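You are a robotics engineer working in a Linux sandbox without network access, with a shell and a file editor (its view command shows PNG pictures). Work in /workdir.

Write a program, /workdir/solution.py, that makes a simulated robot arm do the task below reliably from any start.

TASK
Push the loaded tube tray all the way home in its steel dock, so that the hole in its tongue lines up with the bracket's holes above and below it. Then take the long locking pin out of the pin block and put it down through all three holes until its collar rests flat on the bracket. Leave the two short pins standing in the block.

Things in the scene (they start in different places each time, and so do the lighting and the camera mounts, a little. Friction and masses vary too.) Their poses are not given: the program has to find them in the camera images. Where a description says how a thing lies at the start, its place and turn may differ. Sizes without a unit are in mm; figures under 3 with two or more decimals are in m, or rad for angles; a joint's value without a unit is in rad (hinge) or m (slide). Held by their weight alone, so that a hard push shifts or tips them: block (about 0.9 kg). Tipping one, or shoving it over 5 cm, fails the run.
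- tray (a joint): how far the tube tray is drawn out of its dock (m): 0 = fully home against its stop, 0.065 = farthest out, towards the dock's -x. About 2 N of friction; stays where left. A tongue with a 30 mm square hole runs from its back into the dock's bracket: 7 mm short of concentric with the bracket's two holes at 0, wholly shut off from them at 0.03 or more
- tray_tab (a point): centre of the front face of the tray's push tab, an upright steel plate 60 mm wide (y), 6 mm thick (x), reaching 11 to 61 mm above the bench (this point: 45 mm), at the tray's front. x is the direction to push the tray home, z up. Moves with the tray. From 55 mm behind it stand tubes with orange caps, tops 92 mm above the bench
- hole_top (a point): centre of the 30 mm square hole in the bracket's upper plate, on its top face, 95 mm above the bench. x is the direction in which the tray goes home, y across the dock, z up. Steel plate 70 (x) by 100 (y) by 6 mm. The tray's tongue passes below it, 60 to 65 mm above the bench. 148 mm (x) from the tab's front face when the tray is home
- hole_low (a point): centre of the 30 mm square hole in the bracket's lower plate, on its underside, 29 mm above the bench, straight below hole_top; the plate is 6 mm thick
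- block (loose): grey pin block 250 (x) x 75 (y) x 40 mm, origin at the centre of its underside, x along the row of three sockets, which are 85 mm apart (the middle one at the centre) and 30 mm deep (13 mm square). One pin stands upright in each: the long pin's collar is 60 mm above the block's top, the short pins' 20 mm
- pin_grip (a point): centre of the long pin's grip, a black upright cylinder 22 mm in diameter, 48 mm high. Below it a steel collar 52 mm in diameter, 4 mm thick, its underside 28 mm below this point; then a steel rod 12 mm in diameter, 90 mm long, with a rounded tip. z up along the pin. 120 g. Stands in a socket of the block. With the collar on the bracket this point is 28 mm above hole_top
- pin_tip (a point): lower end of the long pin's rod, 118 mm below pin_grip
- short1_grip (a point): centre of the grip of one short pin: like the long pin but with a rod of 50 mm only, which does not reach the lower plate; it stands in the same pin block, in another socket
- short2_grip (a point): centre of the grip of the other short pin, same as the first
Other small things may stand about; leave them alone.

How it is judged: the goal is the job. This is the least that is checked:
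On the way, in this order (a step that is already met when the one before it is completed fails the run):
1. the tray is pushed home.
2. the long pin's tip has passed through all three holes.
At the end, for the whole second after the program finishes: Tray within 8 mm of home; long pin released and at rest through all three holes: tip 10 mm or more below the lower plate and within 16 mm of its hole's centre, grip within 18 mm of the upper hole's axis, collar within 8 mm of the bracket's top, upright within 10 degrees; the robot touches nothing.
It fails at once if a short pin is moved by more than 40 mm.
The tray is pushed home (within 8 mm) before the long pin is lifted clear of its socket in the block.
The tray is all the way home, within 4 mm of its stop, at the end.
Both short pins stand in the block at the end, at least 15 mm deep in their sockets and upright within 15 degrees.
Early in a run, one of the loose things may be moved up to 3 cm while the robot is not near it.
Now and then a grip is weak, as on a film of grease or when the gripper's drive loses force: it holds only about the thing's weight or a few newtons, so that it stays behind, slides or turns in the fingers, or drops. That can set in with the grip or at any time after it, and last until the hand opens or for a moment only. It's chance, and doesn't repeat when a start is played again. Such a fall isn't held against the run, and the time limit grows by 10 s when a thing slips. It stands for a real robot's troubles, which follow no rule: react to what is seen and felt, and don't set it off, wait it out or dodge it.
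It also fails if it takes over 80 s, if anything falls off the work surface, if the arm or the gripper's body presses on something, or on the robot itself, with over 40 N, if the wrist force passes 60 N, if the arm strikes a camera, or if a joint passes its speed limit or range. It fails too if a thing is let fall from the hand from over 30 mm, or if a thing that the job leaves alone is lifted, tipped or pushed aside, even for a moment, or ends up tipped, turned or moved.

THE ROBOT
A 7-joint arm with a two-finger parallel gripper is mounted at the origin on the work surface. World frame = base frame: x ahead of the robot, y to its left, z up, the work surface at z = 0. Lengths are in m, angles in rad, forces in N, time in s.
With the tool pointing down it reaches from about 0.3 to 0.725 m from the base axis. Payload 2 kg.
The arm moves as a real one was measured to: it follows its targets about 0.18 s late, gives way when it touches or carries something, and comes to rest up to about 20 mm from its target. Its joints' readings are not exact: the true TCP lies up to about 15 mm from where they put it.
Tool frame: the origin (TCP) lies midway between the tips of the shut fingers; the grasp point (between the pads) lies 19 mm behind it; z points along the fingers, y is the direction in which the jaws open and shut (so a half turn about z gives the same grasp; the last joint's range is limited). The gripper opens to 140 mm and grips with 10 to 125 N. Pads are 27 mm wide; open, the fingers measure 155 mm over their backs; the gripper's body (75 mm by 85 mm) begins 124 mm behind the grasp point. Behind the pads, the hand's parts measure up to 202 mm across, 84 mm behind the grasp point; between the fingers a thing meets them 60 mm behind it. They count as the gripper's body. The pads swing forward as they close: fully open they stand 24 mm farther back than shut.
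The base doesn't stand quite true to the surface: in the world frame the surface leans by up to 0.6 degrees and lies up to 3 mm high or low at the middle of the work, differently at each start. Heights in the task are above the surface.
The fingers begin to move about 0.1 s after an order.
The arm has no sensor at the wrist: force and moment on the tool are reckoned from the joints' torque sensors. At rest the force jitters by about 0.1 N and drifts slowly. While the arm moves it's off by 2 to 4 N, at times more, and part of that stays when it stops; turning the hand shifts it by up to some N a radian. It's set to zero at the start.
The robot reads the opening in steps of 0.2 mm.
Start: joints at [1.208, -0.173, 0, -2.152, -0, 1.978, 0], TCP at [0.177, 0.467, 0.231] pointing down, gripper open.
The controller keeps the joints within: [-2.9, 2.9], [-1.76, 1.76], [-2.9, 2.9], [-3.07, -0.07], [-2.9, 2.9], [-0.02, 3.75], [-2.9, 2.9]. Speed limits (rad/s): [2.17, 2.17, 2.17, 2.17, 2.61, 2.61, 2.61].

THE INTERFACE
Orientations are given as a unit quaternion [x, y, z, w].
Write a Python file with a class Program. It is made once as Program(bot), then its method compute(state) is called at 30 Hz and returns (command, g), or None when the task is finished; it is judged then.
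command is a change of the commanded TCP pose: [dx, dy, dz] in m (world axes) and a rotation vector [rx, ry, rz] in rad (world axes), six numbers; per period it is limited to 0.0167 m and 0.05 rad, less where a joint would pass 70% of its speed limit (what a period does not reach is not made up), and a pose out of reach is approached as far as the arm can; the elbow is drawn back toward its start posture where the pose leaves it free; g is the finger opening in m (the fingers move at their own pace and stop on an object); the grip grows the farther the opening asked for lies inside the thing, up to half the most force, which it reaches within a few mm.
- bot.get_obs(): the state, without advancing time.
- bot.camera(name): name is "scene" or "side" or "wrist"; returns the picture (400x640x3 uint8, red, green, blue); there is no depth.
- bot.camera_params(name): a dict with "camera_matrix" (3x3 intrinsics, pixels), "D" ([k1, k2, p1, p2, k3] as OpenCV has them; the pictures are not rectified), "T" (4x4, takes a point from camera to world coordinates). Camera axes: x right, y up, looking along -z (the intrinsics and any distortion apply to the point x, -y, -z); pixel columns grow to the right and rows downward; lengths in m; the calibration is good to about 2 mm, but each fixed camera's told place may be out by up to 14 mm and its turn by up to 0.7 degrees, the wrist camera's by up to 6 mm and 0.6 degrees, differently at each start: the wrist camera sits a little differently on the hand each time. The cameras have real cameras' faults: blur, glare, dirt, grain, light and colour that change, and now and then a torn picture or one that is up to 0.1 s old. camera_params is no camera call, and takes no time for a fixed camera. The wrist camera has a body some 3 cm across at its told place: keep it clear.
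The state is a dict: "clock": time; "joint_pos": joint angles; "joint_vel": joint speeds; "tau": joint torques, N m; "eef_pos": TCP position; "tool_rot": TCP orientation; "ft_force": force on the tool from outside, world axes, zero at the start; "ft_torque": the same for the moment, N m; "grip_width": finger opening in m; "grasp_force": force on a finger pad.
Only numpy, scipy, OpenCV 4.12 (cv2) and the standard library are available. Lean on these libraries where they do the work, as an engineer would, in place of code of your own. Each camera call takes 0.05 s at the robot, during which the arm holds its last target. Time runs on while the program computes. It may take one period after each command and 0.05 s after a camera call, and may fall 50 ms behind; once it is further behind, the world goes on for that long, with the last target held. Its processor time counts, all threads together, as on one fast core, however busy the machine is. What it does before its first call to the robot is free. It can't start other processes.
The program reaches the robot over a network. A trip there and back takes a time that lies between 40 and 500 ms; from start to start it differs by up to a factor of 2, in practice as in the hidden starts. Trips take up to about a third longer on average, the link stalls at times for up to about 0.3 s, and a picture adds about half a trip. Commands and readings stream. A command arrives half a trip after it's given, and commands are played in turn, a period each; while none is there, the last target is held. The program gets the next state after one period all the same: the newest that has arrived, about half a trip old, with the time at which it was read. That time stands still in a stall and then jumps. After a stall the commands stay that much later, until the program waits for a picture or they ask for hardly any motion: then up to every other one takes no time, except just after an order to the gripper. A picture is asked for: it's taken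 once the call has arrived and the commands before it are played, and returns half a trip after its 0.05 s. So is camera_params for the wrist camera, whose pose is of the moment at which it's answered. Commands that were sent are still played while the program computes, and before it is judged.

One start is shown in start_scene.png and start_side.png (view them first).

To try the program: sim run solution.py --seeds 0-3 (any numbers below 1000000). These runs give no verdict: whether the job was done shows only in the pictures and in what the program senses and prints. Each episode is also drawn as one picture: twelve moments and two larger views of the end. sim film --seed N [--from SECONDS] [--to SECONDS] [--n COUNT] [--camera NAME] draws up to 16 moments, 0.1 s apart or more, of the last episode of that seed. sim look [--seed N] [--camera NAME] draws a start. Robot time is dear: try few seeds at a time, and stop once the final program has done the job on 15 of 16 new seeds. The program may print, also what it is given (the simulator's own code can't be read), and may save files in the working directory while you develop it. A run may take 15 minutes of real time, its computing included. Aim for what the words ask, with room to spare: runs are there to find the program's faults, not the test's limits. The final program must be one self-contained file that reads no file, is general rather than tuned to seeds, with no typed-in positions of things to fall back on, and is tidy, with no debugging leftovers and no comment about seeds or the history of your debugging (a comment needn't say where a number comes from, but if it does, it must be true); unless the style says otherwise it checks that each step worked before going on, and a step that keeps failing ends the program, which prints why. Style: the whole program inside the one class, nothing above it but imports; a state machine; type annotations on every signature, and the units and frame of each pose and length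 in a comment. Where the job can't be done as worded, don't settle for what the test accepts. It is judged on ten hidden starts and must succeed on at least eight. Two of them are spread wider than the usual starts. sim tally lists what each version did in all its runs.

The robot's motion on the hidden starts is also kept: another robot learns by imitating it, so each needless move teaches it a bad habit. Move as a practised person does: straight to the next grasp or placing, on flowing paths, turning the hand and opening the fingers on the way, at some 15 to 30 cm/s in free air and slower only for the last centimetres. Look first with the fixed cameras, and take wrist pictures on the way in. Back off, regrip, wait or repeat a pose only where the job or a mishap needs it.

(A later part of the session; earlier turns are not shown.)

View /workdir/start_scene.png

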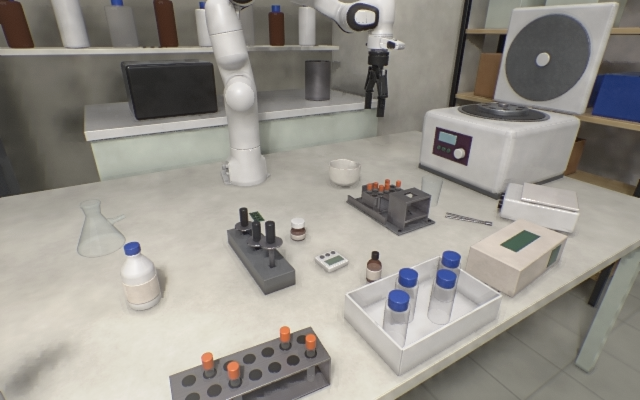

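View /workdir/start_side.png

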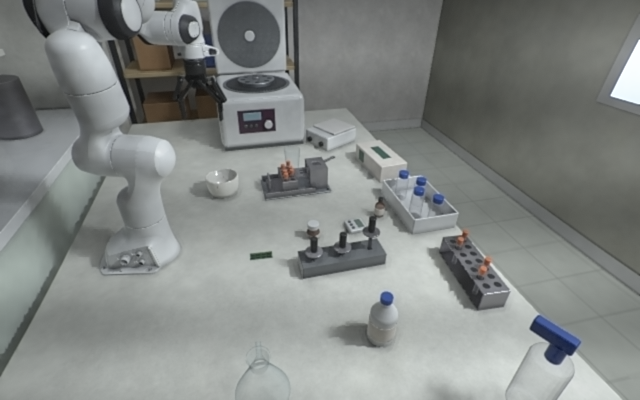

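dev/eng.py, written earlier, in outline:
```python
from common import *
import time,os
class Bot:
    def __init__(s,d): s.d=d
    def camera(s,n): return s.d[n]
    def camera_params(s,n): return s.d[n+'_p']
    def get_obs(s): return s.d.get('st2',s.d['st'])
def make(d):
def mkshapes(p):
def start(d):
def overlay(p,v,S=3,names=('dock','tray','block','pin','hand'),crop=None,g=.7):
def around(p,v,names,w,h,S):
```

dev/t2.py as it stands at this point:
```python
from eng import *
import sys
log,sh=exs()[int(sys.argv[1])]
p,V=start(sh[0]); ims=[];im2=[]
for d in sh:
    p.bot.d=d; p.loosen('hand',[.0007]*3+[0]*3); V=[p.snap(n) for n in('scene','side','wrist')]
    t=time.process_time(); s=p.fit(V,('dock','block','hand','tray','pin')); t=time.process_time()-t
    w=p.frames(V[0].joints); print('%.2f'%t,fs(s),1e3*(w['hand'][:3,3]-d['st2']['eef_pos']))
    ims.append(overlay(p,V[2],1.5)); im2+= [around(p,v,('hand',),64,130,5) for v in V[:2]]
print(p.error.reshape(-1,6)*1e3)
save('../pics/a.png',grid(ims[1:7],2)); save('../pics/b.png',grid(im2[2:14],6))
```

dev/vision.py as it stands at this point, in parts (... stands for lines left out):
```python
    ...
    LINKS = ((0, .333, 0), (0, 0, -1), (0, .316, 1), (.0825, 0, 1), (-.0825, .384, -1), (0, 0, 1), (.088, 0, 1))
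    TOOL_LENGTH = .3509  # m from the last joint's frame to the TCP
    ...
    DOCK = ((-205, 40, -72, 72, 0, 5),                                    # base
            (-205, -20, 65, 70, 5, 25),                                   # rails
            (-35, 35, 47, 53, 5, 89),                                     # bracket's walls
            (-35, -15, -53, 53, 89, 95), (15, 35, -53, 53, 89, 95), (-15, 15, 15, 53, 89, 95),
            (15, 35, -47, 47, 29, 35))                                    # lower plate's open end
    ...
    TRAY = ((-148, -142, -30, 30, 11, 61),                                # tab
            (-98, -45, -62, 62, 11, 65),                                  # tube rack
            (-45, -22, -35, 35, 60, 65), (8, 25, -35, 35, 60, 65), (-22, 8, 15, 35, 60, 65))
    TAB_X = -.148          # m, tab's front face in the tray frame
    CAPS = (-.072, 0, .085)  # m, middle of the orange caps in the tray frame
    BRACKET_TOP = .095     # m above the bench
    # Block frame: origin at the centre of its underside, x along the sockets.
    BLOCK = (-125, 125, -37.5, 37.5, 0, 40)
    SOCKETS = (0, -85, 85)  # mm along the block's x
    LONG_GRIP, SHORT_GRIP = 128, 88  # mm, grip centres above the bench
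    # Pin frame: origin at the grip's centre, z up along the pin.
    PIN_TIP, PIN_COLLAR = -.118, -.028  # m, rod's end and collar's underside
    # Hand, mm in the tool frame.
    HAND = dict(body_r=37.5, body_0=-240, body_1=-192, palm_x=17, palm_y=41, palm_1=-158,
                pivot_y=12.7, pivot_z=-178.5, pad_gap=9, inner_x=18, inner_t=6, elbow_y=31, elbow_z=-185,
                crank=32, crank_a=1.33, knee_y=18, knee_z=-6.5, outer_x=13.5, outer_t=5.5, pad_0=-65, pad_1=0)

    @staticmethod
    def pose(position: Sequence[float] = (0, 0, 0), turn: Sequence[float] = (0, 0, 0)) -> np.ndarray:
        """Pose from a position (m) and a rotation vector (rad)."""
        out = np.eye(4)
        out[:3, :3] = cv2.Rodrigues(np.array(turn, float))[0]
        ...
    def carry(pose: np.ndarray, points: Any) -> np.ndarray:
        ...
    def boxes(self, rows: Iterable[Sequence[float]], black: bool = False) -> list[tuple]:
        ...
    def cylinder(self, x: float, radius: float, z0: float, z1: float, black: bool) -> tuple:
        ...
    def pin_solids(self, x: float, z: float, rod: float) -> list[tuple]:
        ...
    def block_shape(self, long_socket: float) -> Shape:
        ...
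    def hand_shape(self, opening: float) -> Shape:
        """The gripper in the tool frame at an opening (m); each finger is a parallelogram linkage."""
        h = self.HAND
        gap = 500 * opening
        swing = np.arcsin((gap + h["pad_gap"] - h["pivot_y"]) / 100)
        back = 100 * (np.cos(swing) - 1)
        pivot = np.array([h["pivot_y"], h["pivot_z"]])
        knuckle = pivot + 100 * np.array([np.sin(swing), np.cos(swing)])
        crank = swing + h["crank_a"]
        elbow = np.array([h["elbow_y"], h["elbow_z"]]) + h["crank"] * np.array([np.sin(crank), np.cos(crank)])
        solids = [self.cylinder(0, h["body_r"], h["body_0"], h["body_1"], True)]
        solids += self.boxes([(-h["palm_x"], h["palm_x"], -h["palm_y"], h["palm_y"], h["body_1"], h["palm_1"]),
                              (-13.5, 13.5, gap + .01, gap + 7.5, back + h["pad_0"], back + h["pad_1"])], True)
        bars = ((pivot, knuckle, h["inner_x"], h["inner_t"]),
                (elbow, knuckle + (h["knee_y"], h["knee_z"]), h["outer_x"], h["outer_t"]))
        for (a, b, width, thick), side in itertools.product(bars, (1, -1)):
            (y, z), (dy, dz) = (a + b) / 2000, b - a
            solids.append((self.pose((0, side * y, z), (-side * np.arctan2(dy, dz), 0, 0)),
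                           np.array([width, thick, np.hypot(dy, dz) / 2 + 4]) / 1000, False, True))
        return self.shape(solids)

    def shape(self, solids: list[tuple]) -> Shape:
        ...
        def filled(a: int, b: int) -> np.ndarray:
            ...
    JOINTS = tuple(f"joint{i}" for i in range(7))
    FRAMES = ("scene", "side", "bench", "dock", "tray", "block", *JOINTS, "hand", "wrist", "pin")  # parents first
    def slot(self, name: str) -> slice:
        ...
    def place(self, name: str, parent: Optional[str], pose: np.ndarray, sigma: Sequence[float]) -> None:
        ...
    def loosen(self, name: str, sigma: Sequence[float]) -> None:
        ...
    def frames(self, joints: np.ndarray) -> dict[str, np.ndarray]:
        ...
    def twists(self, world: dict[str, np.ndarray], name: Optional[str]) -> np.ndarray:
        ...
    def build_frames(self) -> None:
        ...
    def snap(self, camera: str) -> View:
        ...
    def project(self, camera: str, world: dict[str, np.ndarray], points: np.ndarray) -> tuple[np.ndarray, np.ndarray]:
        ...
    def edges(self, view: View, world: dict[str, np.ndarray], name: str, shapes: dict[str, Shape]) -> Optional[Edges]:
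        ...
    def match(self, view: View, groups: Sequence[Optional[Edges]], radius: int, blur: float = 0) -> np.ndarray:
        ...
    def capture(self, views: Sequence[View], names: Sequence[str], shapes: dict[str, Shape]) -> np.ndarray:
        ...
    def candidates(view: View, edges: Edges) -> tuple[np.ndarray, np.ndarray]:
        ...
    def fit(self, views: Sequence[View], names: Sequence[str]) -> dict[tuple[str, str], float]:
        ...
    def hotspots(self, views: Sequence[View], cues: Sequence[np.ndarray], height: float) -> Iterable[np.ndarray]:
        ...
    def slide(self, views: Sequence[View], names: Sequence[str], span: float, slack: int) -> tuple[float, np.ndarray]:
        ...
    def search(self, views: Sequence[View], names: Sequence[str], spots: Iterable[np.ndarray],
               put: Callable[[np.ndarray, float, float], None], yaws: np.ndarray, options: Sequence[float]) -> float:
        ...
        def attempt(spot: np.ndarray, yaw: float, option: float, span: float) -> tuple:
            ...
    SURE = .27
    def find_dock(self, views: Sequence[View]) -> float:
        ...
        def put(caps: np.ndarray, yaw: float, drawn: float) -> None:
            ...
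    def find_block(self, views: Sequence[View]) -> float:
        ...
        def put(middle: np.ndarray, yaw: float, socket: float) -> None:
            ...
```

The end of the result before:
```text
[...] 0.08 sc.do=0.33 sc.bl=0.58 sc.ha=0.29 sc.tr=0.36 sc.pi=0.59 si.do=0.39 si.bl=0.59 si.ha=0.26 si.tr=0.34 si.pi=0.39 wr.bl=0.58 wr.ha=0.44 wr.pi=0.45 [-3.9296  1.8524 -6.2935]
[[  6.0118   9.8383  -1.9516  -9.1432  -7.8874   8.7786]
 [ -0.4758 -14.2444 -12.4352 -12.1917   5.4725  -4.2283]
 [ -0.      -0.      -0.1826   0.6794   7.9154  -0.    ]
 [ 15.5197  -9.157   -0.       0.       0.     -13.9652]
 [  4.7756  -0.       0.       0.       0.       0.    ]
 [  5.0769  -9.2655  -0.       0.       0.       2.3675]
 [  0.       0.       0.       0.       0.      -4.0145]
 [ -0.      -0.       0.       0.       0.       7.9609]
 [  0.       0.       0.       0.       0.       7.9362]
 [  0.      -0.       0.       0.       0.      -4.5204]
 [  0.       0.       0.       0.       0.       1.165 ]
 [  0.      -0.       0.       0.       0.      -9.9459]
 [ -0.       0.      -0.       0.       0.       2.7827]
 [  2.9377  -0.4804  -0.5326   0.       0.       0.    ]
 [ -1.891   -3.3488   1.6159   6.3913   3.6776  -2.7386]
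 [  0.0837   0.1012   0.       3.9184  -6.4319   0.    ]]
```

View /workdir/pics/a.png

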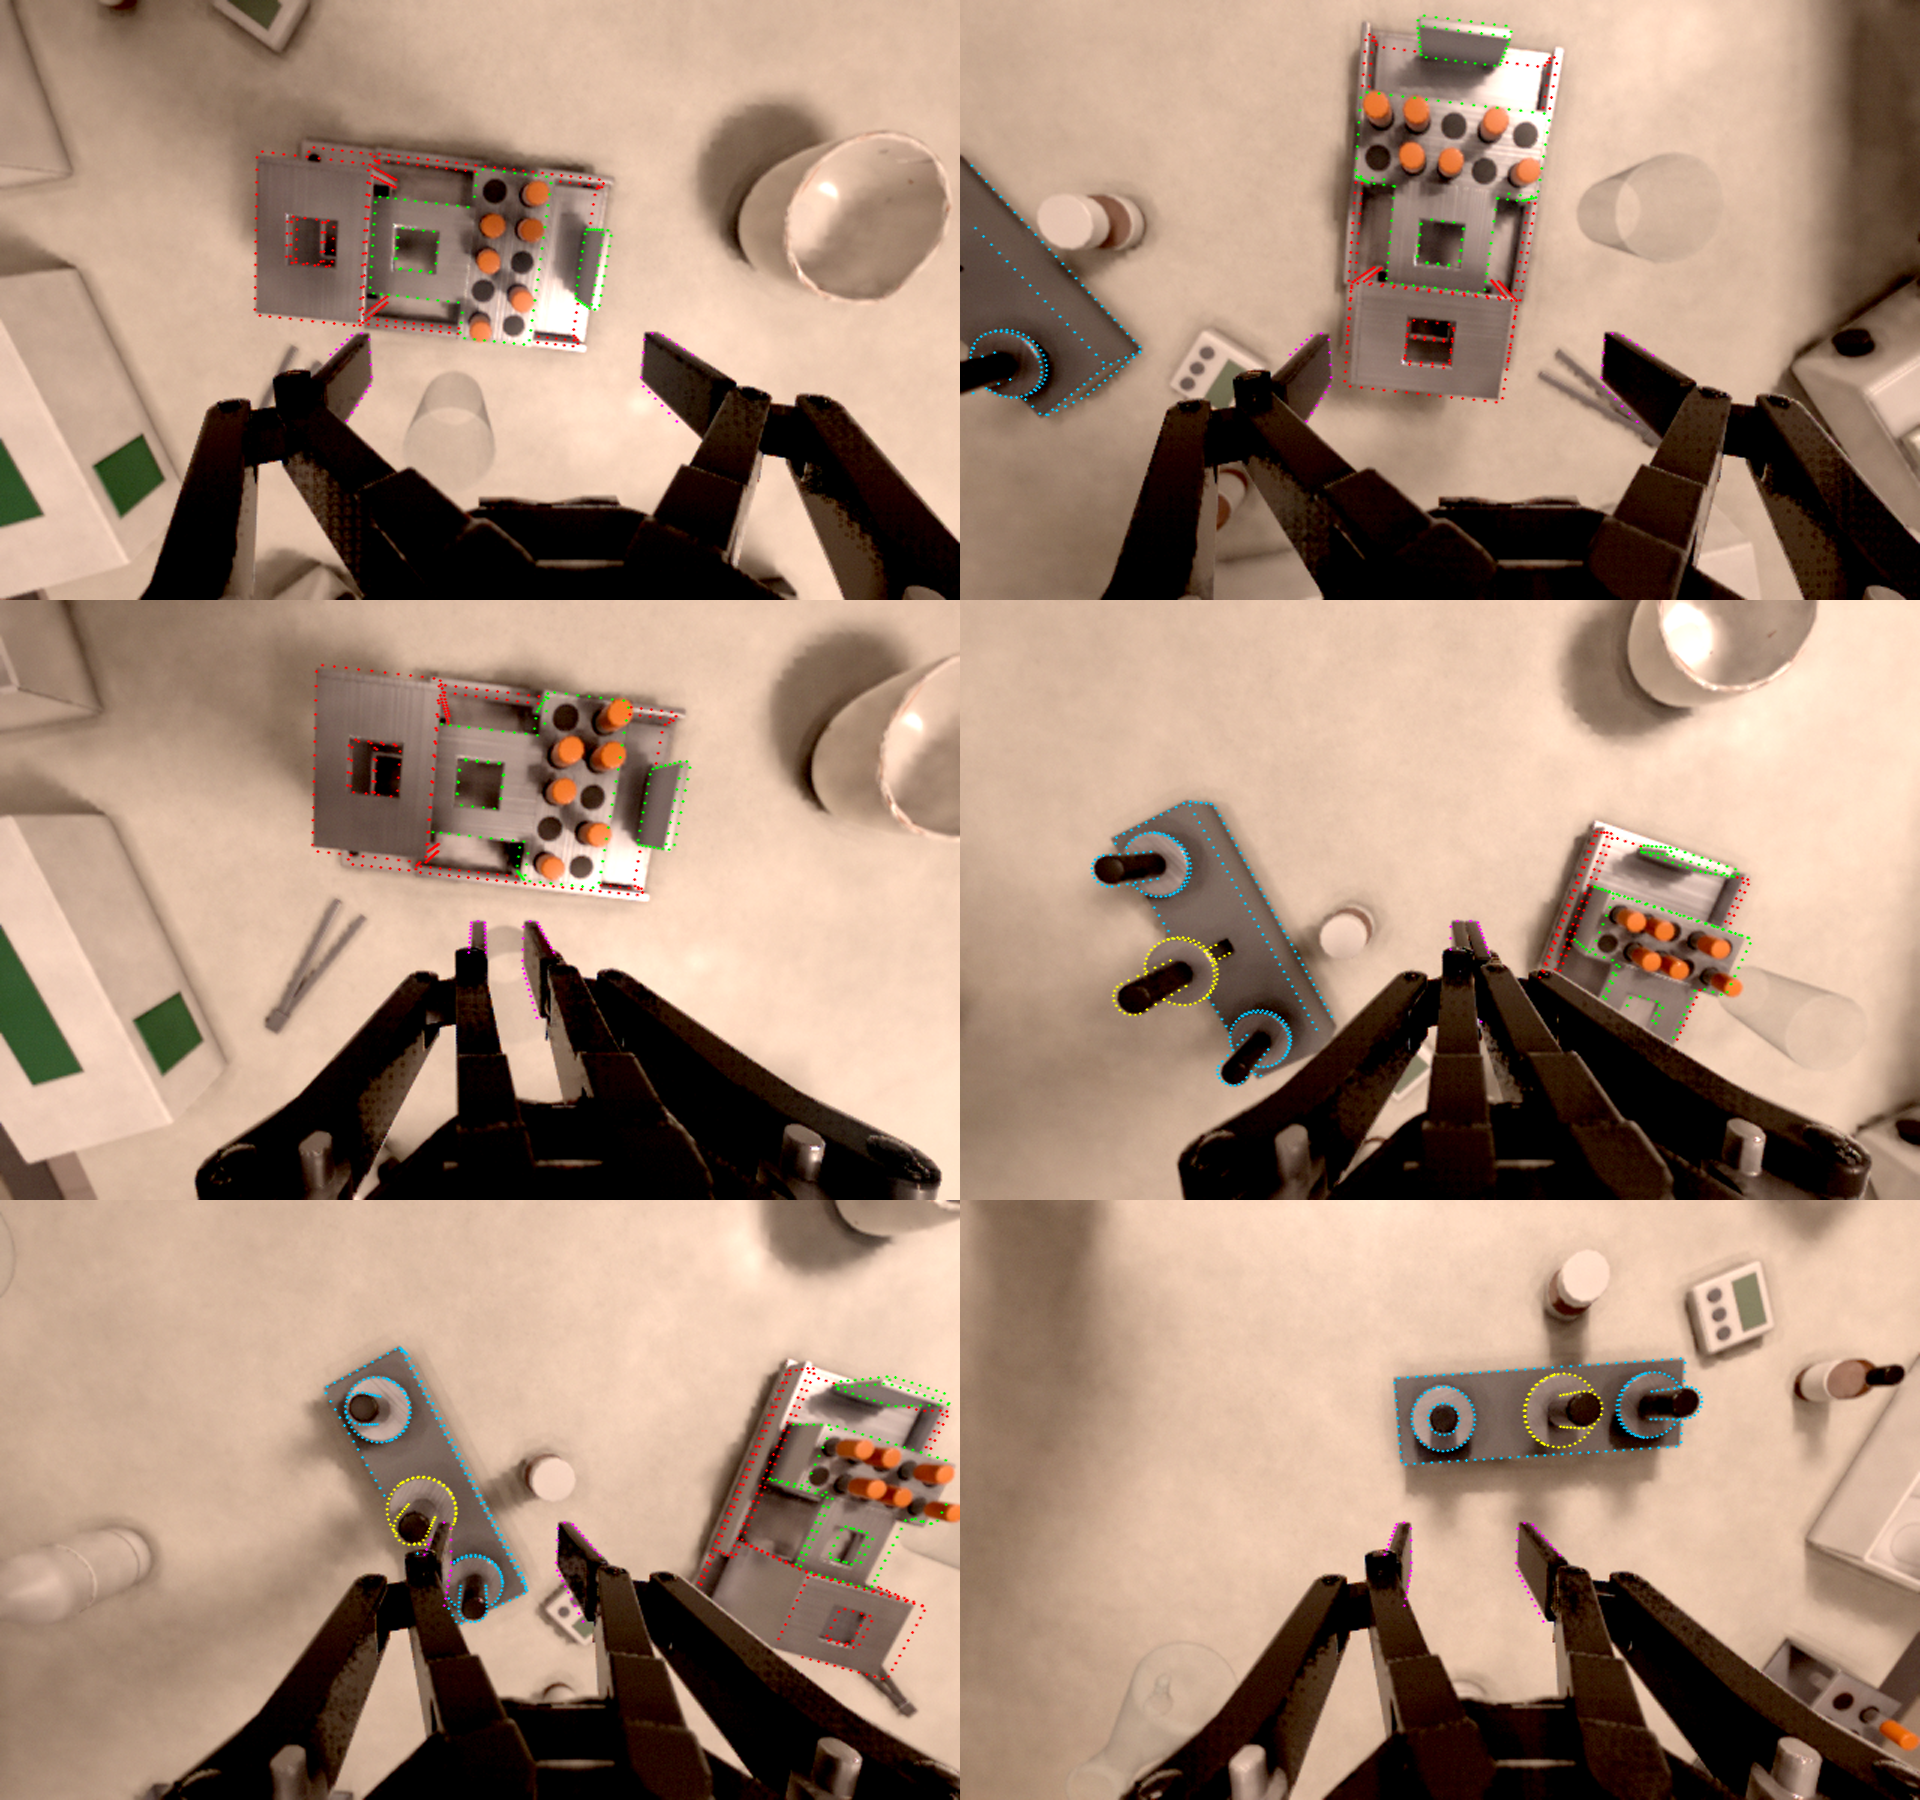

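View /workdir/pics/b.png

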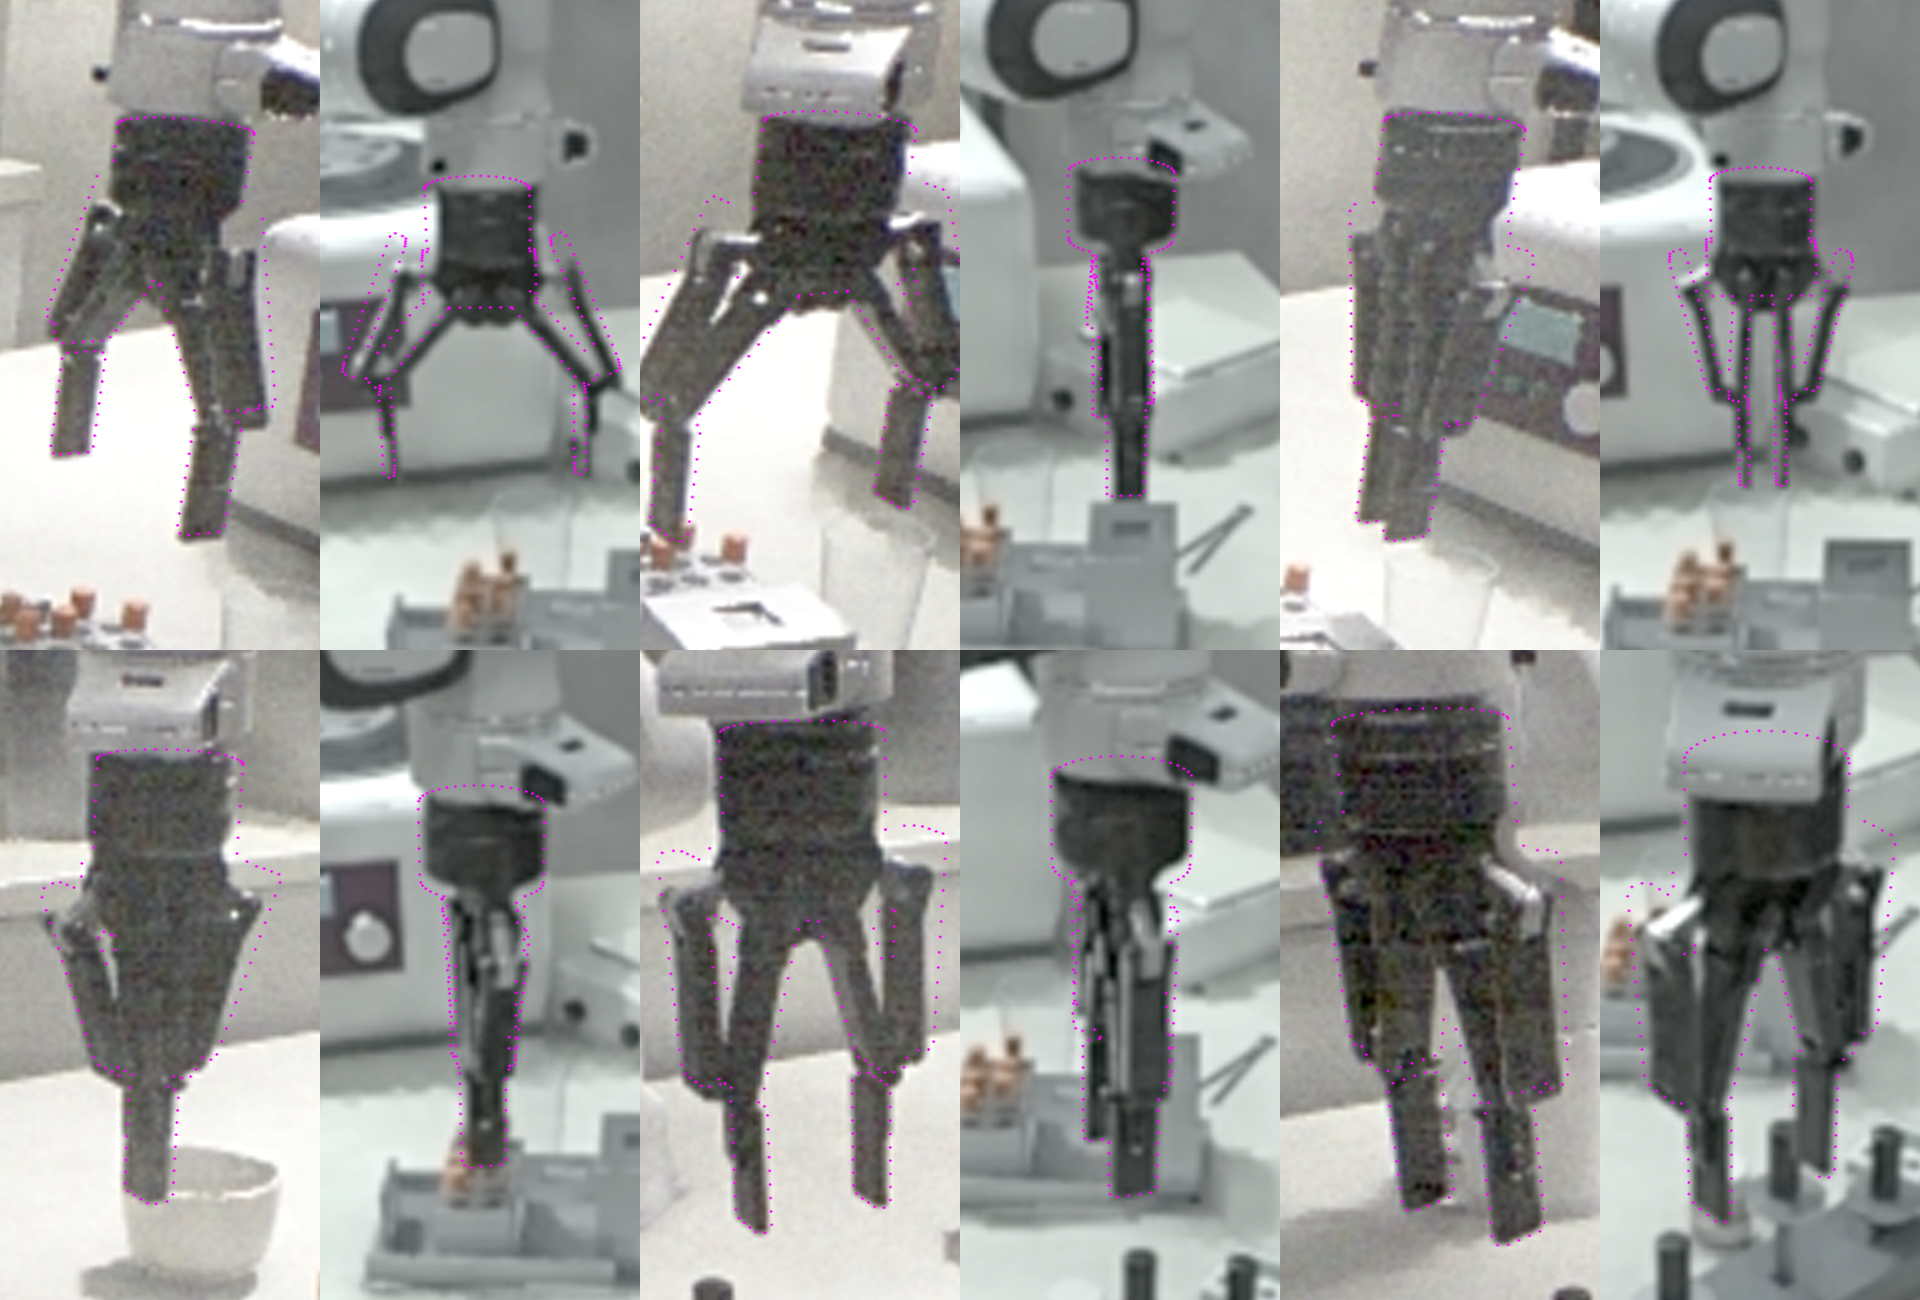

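```bash
cd /workdir/dev; python3 - <<'E'
s=open('vision.py').read()
s=s.replace("""True)]
        solids += self.boxes([(-h["palm_x"]""","""True),
                  self.cylinder(0, h["flange_r"], -285, h["body_0"], False)]
        solids += self.boxes([(-h["palm_x"]""")
s=s.replace("""(-13.5, 13.5, gap + .01, gap + 7.5, back""","""(-h["pad_x"], h["pad_x"], gap + .01 + h["pad_in"], gap + h["pad_t"], back""")
s=s.replace("pad_0=-65, pad_1=0)","pad_0=-65, pad_1=0, flange_r=43, pad_x=12, pad_t=7.5, pad_in=0)").replace("crank_a=1.33","crank_a=.8").replace("pivot_z=-178.5","pivot_z=-172").replace("elbow_z=-185","elbow_z=-178").replace("palm_1=-158","palm_1=-150")
open('vision.py','w').write(s)
E
cat > calib.py <<'E'
from eng import *
import json,sys,copy
from multiprocessing import Pool
G=dict(b0=-208,b1=40,by=72,bz=5,r0=-208,r1=-20,ry0=65,ry1=70,rz=25,wy=45,k0=-98,k1=-45,ky=62,kz=63,ty=35,t1=25,f0=-145,fy=60,fz=11)
H=dict(Program.HAND)
if os.path.exists('geo.json'): a,b=json.load(open('geo.json')); G.update(a); H.update(b)
def apply(G,H):
    g=type('o',(),G)
    Program.DOCK=((g.b0,g.b1,-g.by,g.by,0,g.bz),(g.r0,g.r1,g.ry0,g.ry1,g.bz,g.rz),(-35,35,g.wy,50,g.bz,89),(-35,-15,-50,50,89,95),(15,35,-50,50,89,95),(-15,15,15,50,89,95),(-35,-15,-g.wy,g.wy,29,35),(15,35,-g.wy,g.wy,29,35),(-15,15,15,g.wy,29,35))
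    Program.TRAY=((-148,-142,-30,30,g.fz,61),(g.f0,g.k1,-g.fy,g.fy,g.bz+1,g.fz),(g.k0,g.k1,-g.ky,g.ky,g.fz,g.kz),(g.k1,-22,-g.ty,g.ty,60,65),(8,g.t1,-g.ty,g.ty,60,65),(-22,8,15,g.ty,60,65))
    Program.HAND=H
def collect():
    out=[]
    for sh in [e[1] for e in exs()]+[[c] for c in caps()]:
        p,V=start(sh[0])
        if min(p.sup['scene','block'],p.sup['side','block'])<.4: continue
        for d in sh:
            p.bot.d=d; p.loosen('hand',[.002]*3+[.002]*3); V=[p.snap(n) for n in('scene','side','wrist')]
            p.fit(V,('dock','block','hand','tray','pin'))
            for v in V:
                if v.camera=='wrist' and v.image.mean()<50: continue
                out.append((p,v,p.frames(v.joints),dict(p.shapes,hand=p.hand_shape(v.opening)),len(sh)>1))
    return out
def score(a):
    G,H,hand=a; apply(G,H); p=D[0][0]; tot=0
    new={} if hand else dict(dock=p.shape(p.boxes(p.DOCK)),tray=p.shape(p.boxes(p.TRAY))); hs={}
    for p,v,w,sh,ex in D:
        sh={**sh,**new}
        if hand:
            if not ex and v.camera=='side': continue
            o=round(v.opening,4)
            if o not in hs: hs[o]=p.hand_shape(o)
            sh['hand']=hs[o]
        for n in (['hand'] if hand else ['dock','tray']):
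            e=p.edges(v,w,n,sh)
            if not e: continue
            off,c=p.candidates(v,e); k=(3 if v.camera=='wrist' else 1)*((1 if ex else .3) if hand else (.3 if ex and v.camera!='wrist' else 1))
            tot+=k*((c*np.exp(-.5*(off/.8)**2)).sum(1)-.25)@e.weight
    return tot
if __name__=='__main__':
  for it in range(int(sys.argv[1])):
    apply(G,H); D=collect()
    with Pool(4) as pool:
      for hand,T in((1,H),(0,G)):
        for k in T:
            if k in('pad_in',): continue
            st=np.array([-4,-2,-1,-.5,0,.5,1,2,4,-7,7,-.25])*(.04 if k=='crank_a' else 1)
            if k in('bz','pad_t','inner_t','outer_t','ry0','ry1','wy','fz'): st=st*.4
            s=pool.map(score,[((G,{**H,k:H[k]+x},1) if hand else({**G,k:G[k]+x},H,0)) for x in st])
            T[k]=round(float(T[k]+st[np.argmax(s)]),2)
        print(it,int(max(s)),T,flush=True)
    json.dump((G,H),open('geo.json','w'))
E
export OMP_NUM_THREADS=1 OPENBLAS_NUM_THREADS=1; time python3 calib.py 4; sed -i 's/^import sys/import sys,calib; calib.apply(calib.G,calib.H)/' t2.py; python3 t2.py 2
```

View /workdir/pics/a.png

View /workdir/pics/b.png

```text
0 6930 {'body_r': 35.5, 'body_0': -247.0, 'body_1': -191.0, 'palm_x': 10.0, 'palm_y': 37.0, 'palm_1': -143.0, 'pivot_y': 14.7, 'pivot_z': -172.0, 'pad_gap': 7.0, 'inner_x': 11.0, 'inner_t': 5.2, 'elbow_y': 27.0, 'elbow_z': -179.0, 'crank': 31.75, 'crank_a': 0.82, 'knee_y': 16.0, 'knee_z': -2.5, 'outer_x': 13.0, 'outer_t': 5.4, 'pad_0': -67.0, 'pad_1': -2.0, 'flange_r': 43.0, 'pad_x': 12.0, 'pad_t': 7.3, 'pad_in': 0}
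0 20454 {'b0': -212.0, 'b1': 47.0, 'by': 72.5, 'bz': 5.8, 'r0': -210.0, 'r1': -22.0, 'ry0': 65.4, 'ry1': 70.0, 'rz': 24.75, 'wy': 44.8, 'k0': -98.5, 'k1': -43.0, 'ky': 62.5, 'kz': 63.5, 'ty': 35.5, 't1': 32.0, 'f0': -145.5, 'fy': 64.0, 'fz': 11.8}
1 8374 {'body_r': 35.5, 'body_0': -248.0, 'body_1': -195.0, 'palm_x': 11.0, 'palm_y': 36.0, 'palm_1': -143.5, 'pivot_y': 14.7, 'pivot_z': -171.0, 'pad_gap': 6.5, 'inner_x': 11.0, 'inner_t': 5.2, 'elbow_y': 28.0, 'elbow_z': -178.0, 'crank': 32.25, 'crank_a': 0.82, 'knee_y': 16.0, 'knee_z': -3.5, 'outer_x': 12.0, 'outer_t': 5.3, 'pad_0': -67.5, 'pad_1': -1.0, 'flange_r': 43.5, 'pad_x': 12.0, 'pad_t': 7.3, 'pad_in': 0}
1 22678 {'b0': -213.0, 'b1': 46.0, 'by': 73.5, 'bz': 6.0, 'r0': -210.25, 'r1': -20.0, 'ry0': 66.2, 'ry1': 70.2, 'rz': 25.25, 'wy': 44.7, 'k0': -99.0, 'k1': -42.5, 'ky': 62.5, 'kz': 64.0, 'ty': 35.25, 't1': 32.5, 'f0': -147.5, 'fy': 63.0, 'fz': 11.4}
2 8710 {'body_r': 35.5, 'body_0': -248.5, 'body_1': -195.5, 'palm_x': 10.75, 'palm_y': 35.5, 'palm_1': -143.0, 'pivot_y': 14.7, 'pivot_z': -170.0, 'pad_gap': 6.5, 'inner_x': 10.5, 'inner_t': 5.1, 'elbow_y': 29.0, 'elbow_z': -178.5, 'crank': 32.25, 'crank_a': 0.82, 'knee_y': 16.5, 'knee_z': -4.5, 'outer_x': 11.75, 'outer_t': 5.2, 'pad_0': -65.5, 'pad_1': 0.0, 'flange_r': 43.5, 'pad_x': 12.0, 'pad_t': 7.2, 'pad_in': 0}
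2 26159 {'b0': -213.25, 'b1': 45.75, 'by': 74.5, 'bz': 7.6, 'r0': -209.75, 'r1': -19.0, 'ry0': 66.6, 'ry1': 67.4, 'rz': 26.25, 'wy': 44.5, 'k0': -99.5, 'k1': -42.75, 'ky': 62.5, 'kz': 64.5, 'ty': 35.25, 't1': 32.25, 'f0': -148.5, 'fy': 63.0, 'fz': 11.8}
3 8828 {'body_r': 35.5, 'body_0': -248.5, 'body_1': -196.0, 'palm_x': 10.75, 'palm_y': 35.25, 'palm_1': -143.0, 'pivot_y': 14.7, 'pivot_z': -169.0, 'pad_gap': 6.5, 'inner_x': 10.5, 'inner_t': 5.0, 'elbow_y': 29.0, 'elbow_z': -178.5, 'crank': 32.0, 'crank_a': 0.82, 'knee_y': 17.0, 'knee_z': -5.5, 'outer_x': 11.75, 'outer_t': 5.2, 'pad_0': -72.5, 'pad_1': 0.5, 'flange_r': 43.5, 'pad_x': 12.0, 'pad_t': 7.2, 'pad_in': 0}
3 28479 {'b0': -213.5, 'b1': 45.5, 'by': 75.5, 'bz': 8.4, 'r0': -211.75, 'r1': -19.5, 'ry0': 67.4, 'ry1': 67.4, 'rz': 26.75, 'wy': 44.5, 'k0': -99.5, 'k1': -42.25, 'ky': 62.5, 'kz': 64.25, 'ty': 35.25, 't1': 34.25, 'f0': -147.5, 'fy': 63.0, 'fz': 11.0}
0.08 sc.do=0.35 sc.bl=0.56 sc.ha=0.60 sc.tr=0.31 sc.pi=0.47 si.do=0.51 si.bl=0.57 si.ha=0.39 si.tr=0.39 si.pi=0.44 wr.do=0.38 wr.ha=0.88 wr.tr=0.45 [-5.8093 -0.557  -3.0293]
0.09 sc.do=0.35 sc.bl=0.52 sc.ha=0.65 sc.tr=0.31 sc.pi=0.60 si.do=0.52 si.bl=0.57 si.ha=0.47 si.tr=0.40 si.pi=0.43 wr.do=0.43 wr.ha=0.88 wr.tr=0.47 [-4.1899 -0.3928 -5.3766]
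0.10 sc.do=0.35 sc.bl=0.57 sc.ha=0.54 sc.tr=0.34 sc.pi=0.61 si.do=0.50 si.bl=0.57 si.ha=0.49 si.tr=0.39 si.pi=0.44 wr.do=0.47 wr.bl=0.36 wr.ha=0.84 wr.tr=0.53 [-3.9372  0.7859 -6.0204]
0.09 sc.do=0.33 sc.bl=0.55 sc.ha=0.50 sc.tr=0.31 sc.pi=0.58 si.do=0.51 si.bl=0.59 si.ha=0.52 si.tr=0.39 si.pi=0.42 wr.do=0.48 wr.ha=0.73 wr.tr=0.49 [-4.2849 -0.1937 -5.8808]
0.10 sc.do=0.33 sc.bl=0.57 sc.ha=0.48 sc.tr=0.35 sc.pi=0.60 si.do=0.51 si.bl=0.58 si.ha=0.47 si.tr=0.38 si.pi=0.46 wr.do=0.38 wr.bl=0.49 wr.ha=0.52 wr.tr=0.29 wr.pi=0.34 [-4.9879  1.0287 -5.2617]
0.10 sc.do=0.32 sc.bl=0.58 sc.ha=0.55 sc.tr=0.34 sc.pi=0.57 si.do=0.42 si.bl=0.58 si.ha=0.48 si.tr=0.35 si.pi=0.45 wr.do=0.48 wr.bl=0.55 wr.ha=0.59 wr.tr=0.31 wr.pi=0.46 [-5.2099  2.1721 -4.8929]
0.08 sc.do=0.34 sc.bl=0.58 sc.ha=0.53 sc.tr=0.35 sc.pi=0.58 si.do=0.43 si.bl=0.58 si.ha=0.55 si.tr=0.39 si.pi=0.38 wr.bl=0.62 wr.ha=0.79 wr.pi=0.48 [-3.6595  3.5334 -4.4022]
[[  5.842    7.9655   1.9231 -12.7327  -5.7241   5.8172]
 [ -3.9301  -8.7773  -8.0164  -7.472    9.1912  -8.2148]
 [  0.       0.      -1.4869   2.8026   3.3023  -0.    ]
 [ 17.3051  -8.7084  -0.       0.      -0.     -16.5455]
 [  6.4923   0.       0.       0.       0.       0.    ]
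 [  7.7673  -8.3744   0.       0.       0.       1.4261]
 [  0.       0.      -0.       0.       0.       0.1121]
 [  0.       0.       0.       0.       0.       9.5021]
 [  0.       0.       0.       0.       0.      -1.821 ]
 [  0.       0.      -0.       0.       0.      -2.161 ]
 [  0.      -0.      -0.       0.       0.       9.4741]
 [  0.       0.       0.       0.       0.      -6.6333]
 [  0.       0.       0.      -0.       0.     -12.2892]
 [ -0.2145  -0.2545  -1.8913   0.       0.       0.    ]
 [ -2.8859  -3.5928   4.972    4.7365   7.6738   3.5179]
 [ -0.0914   0.1261   0.       0.973   -7.5529   0.    ]]
eng:159: RuntimeWarning: invalid value encountered in divide

real	3m9.823s
user	6m43.016s
sys	0m2.906s
```

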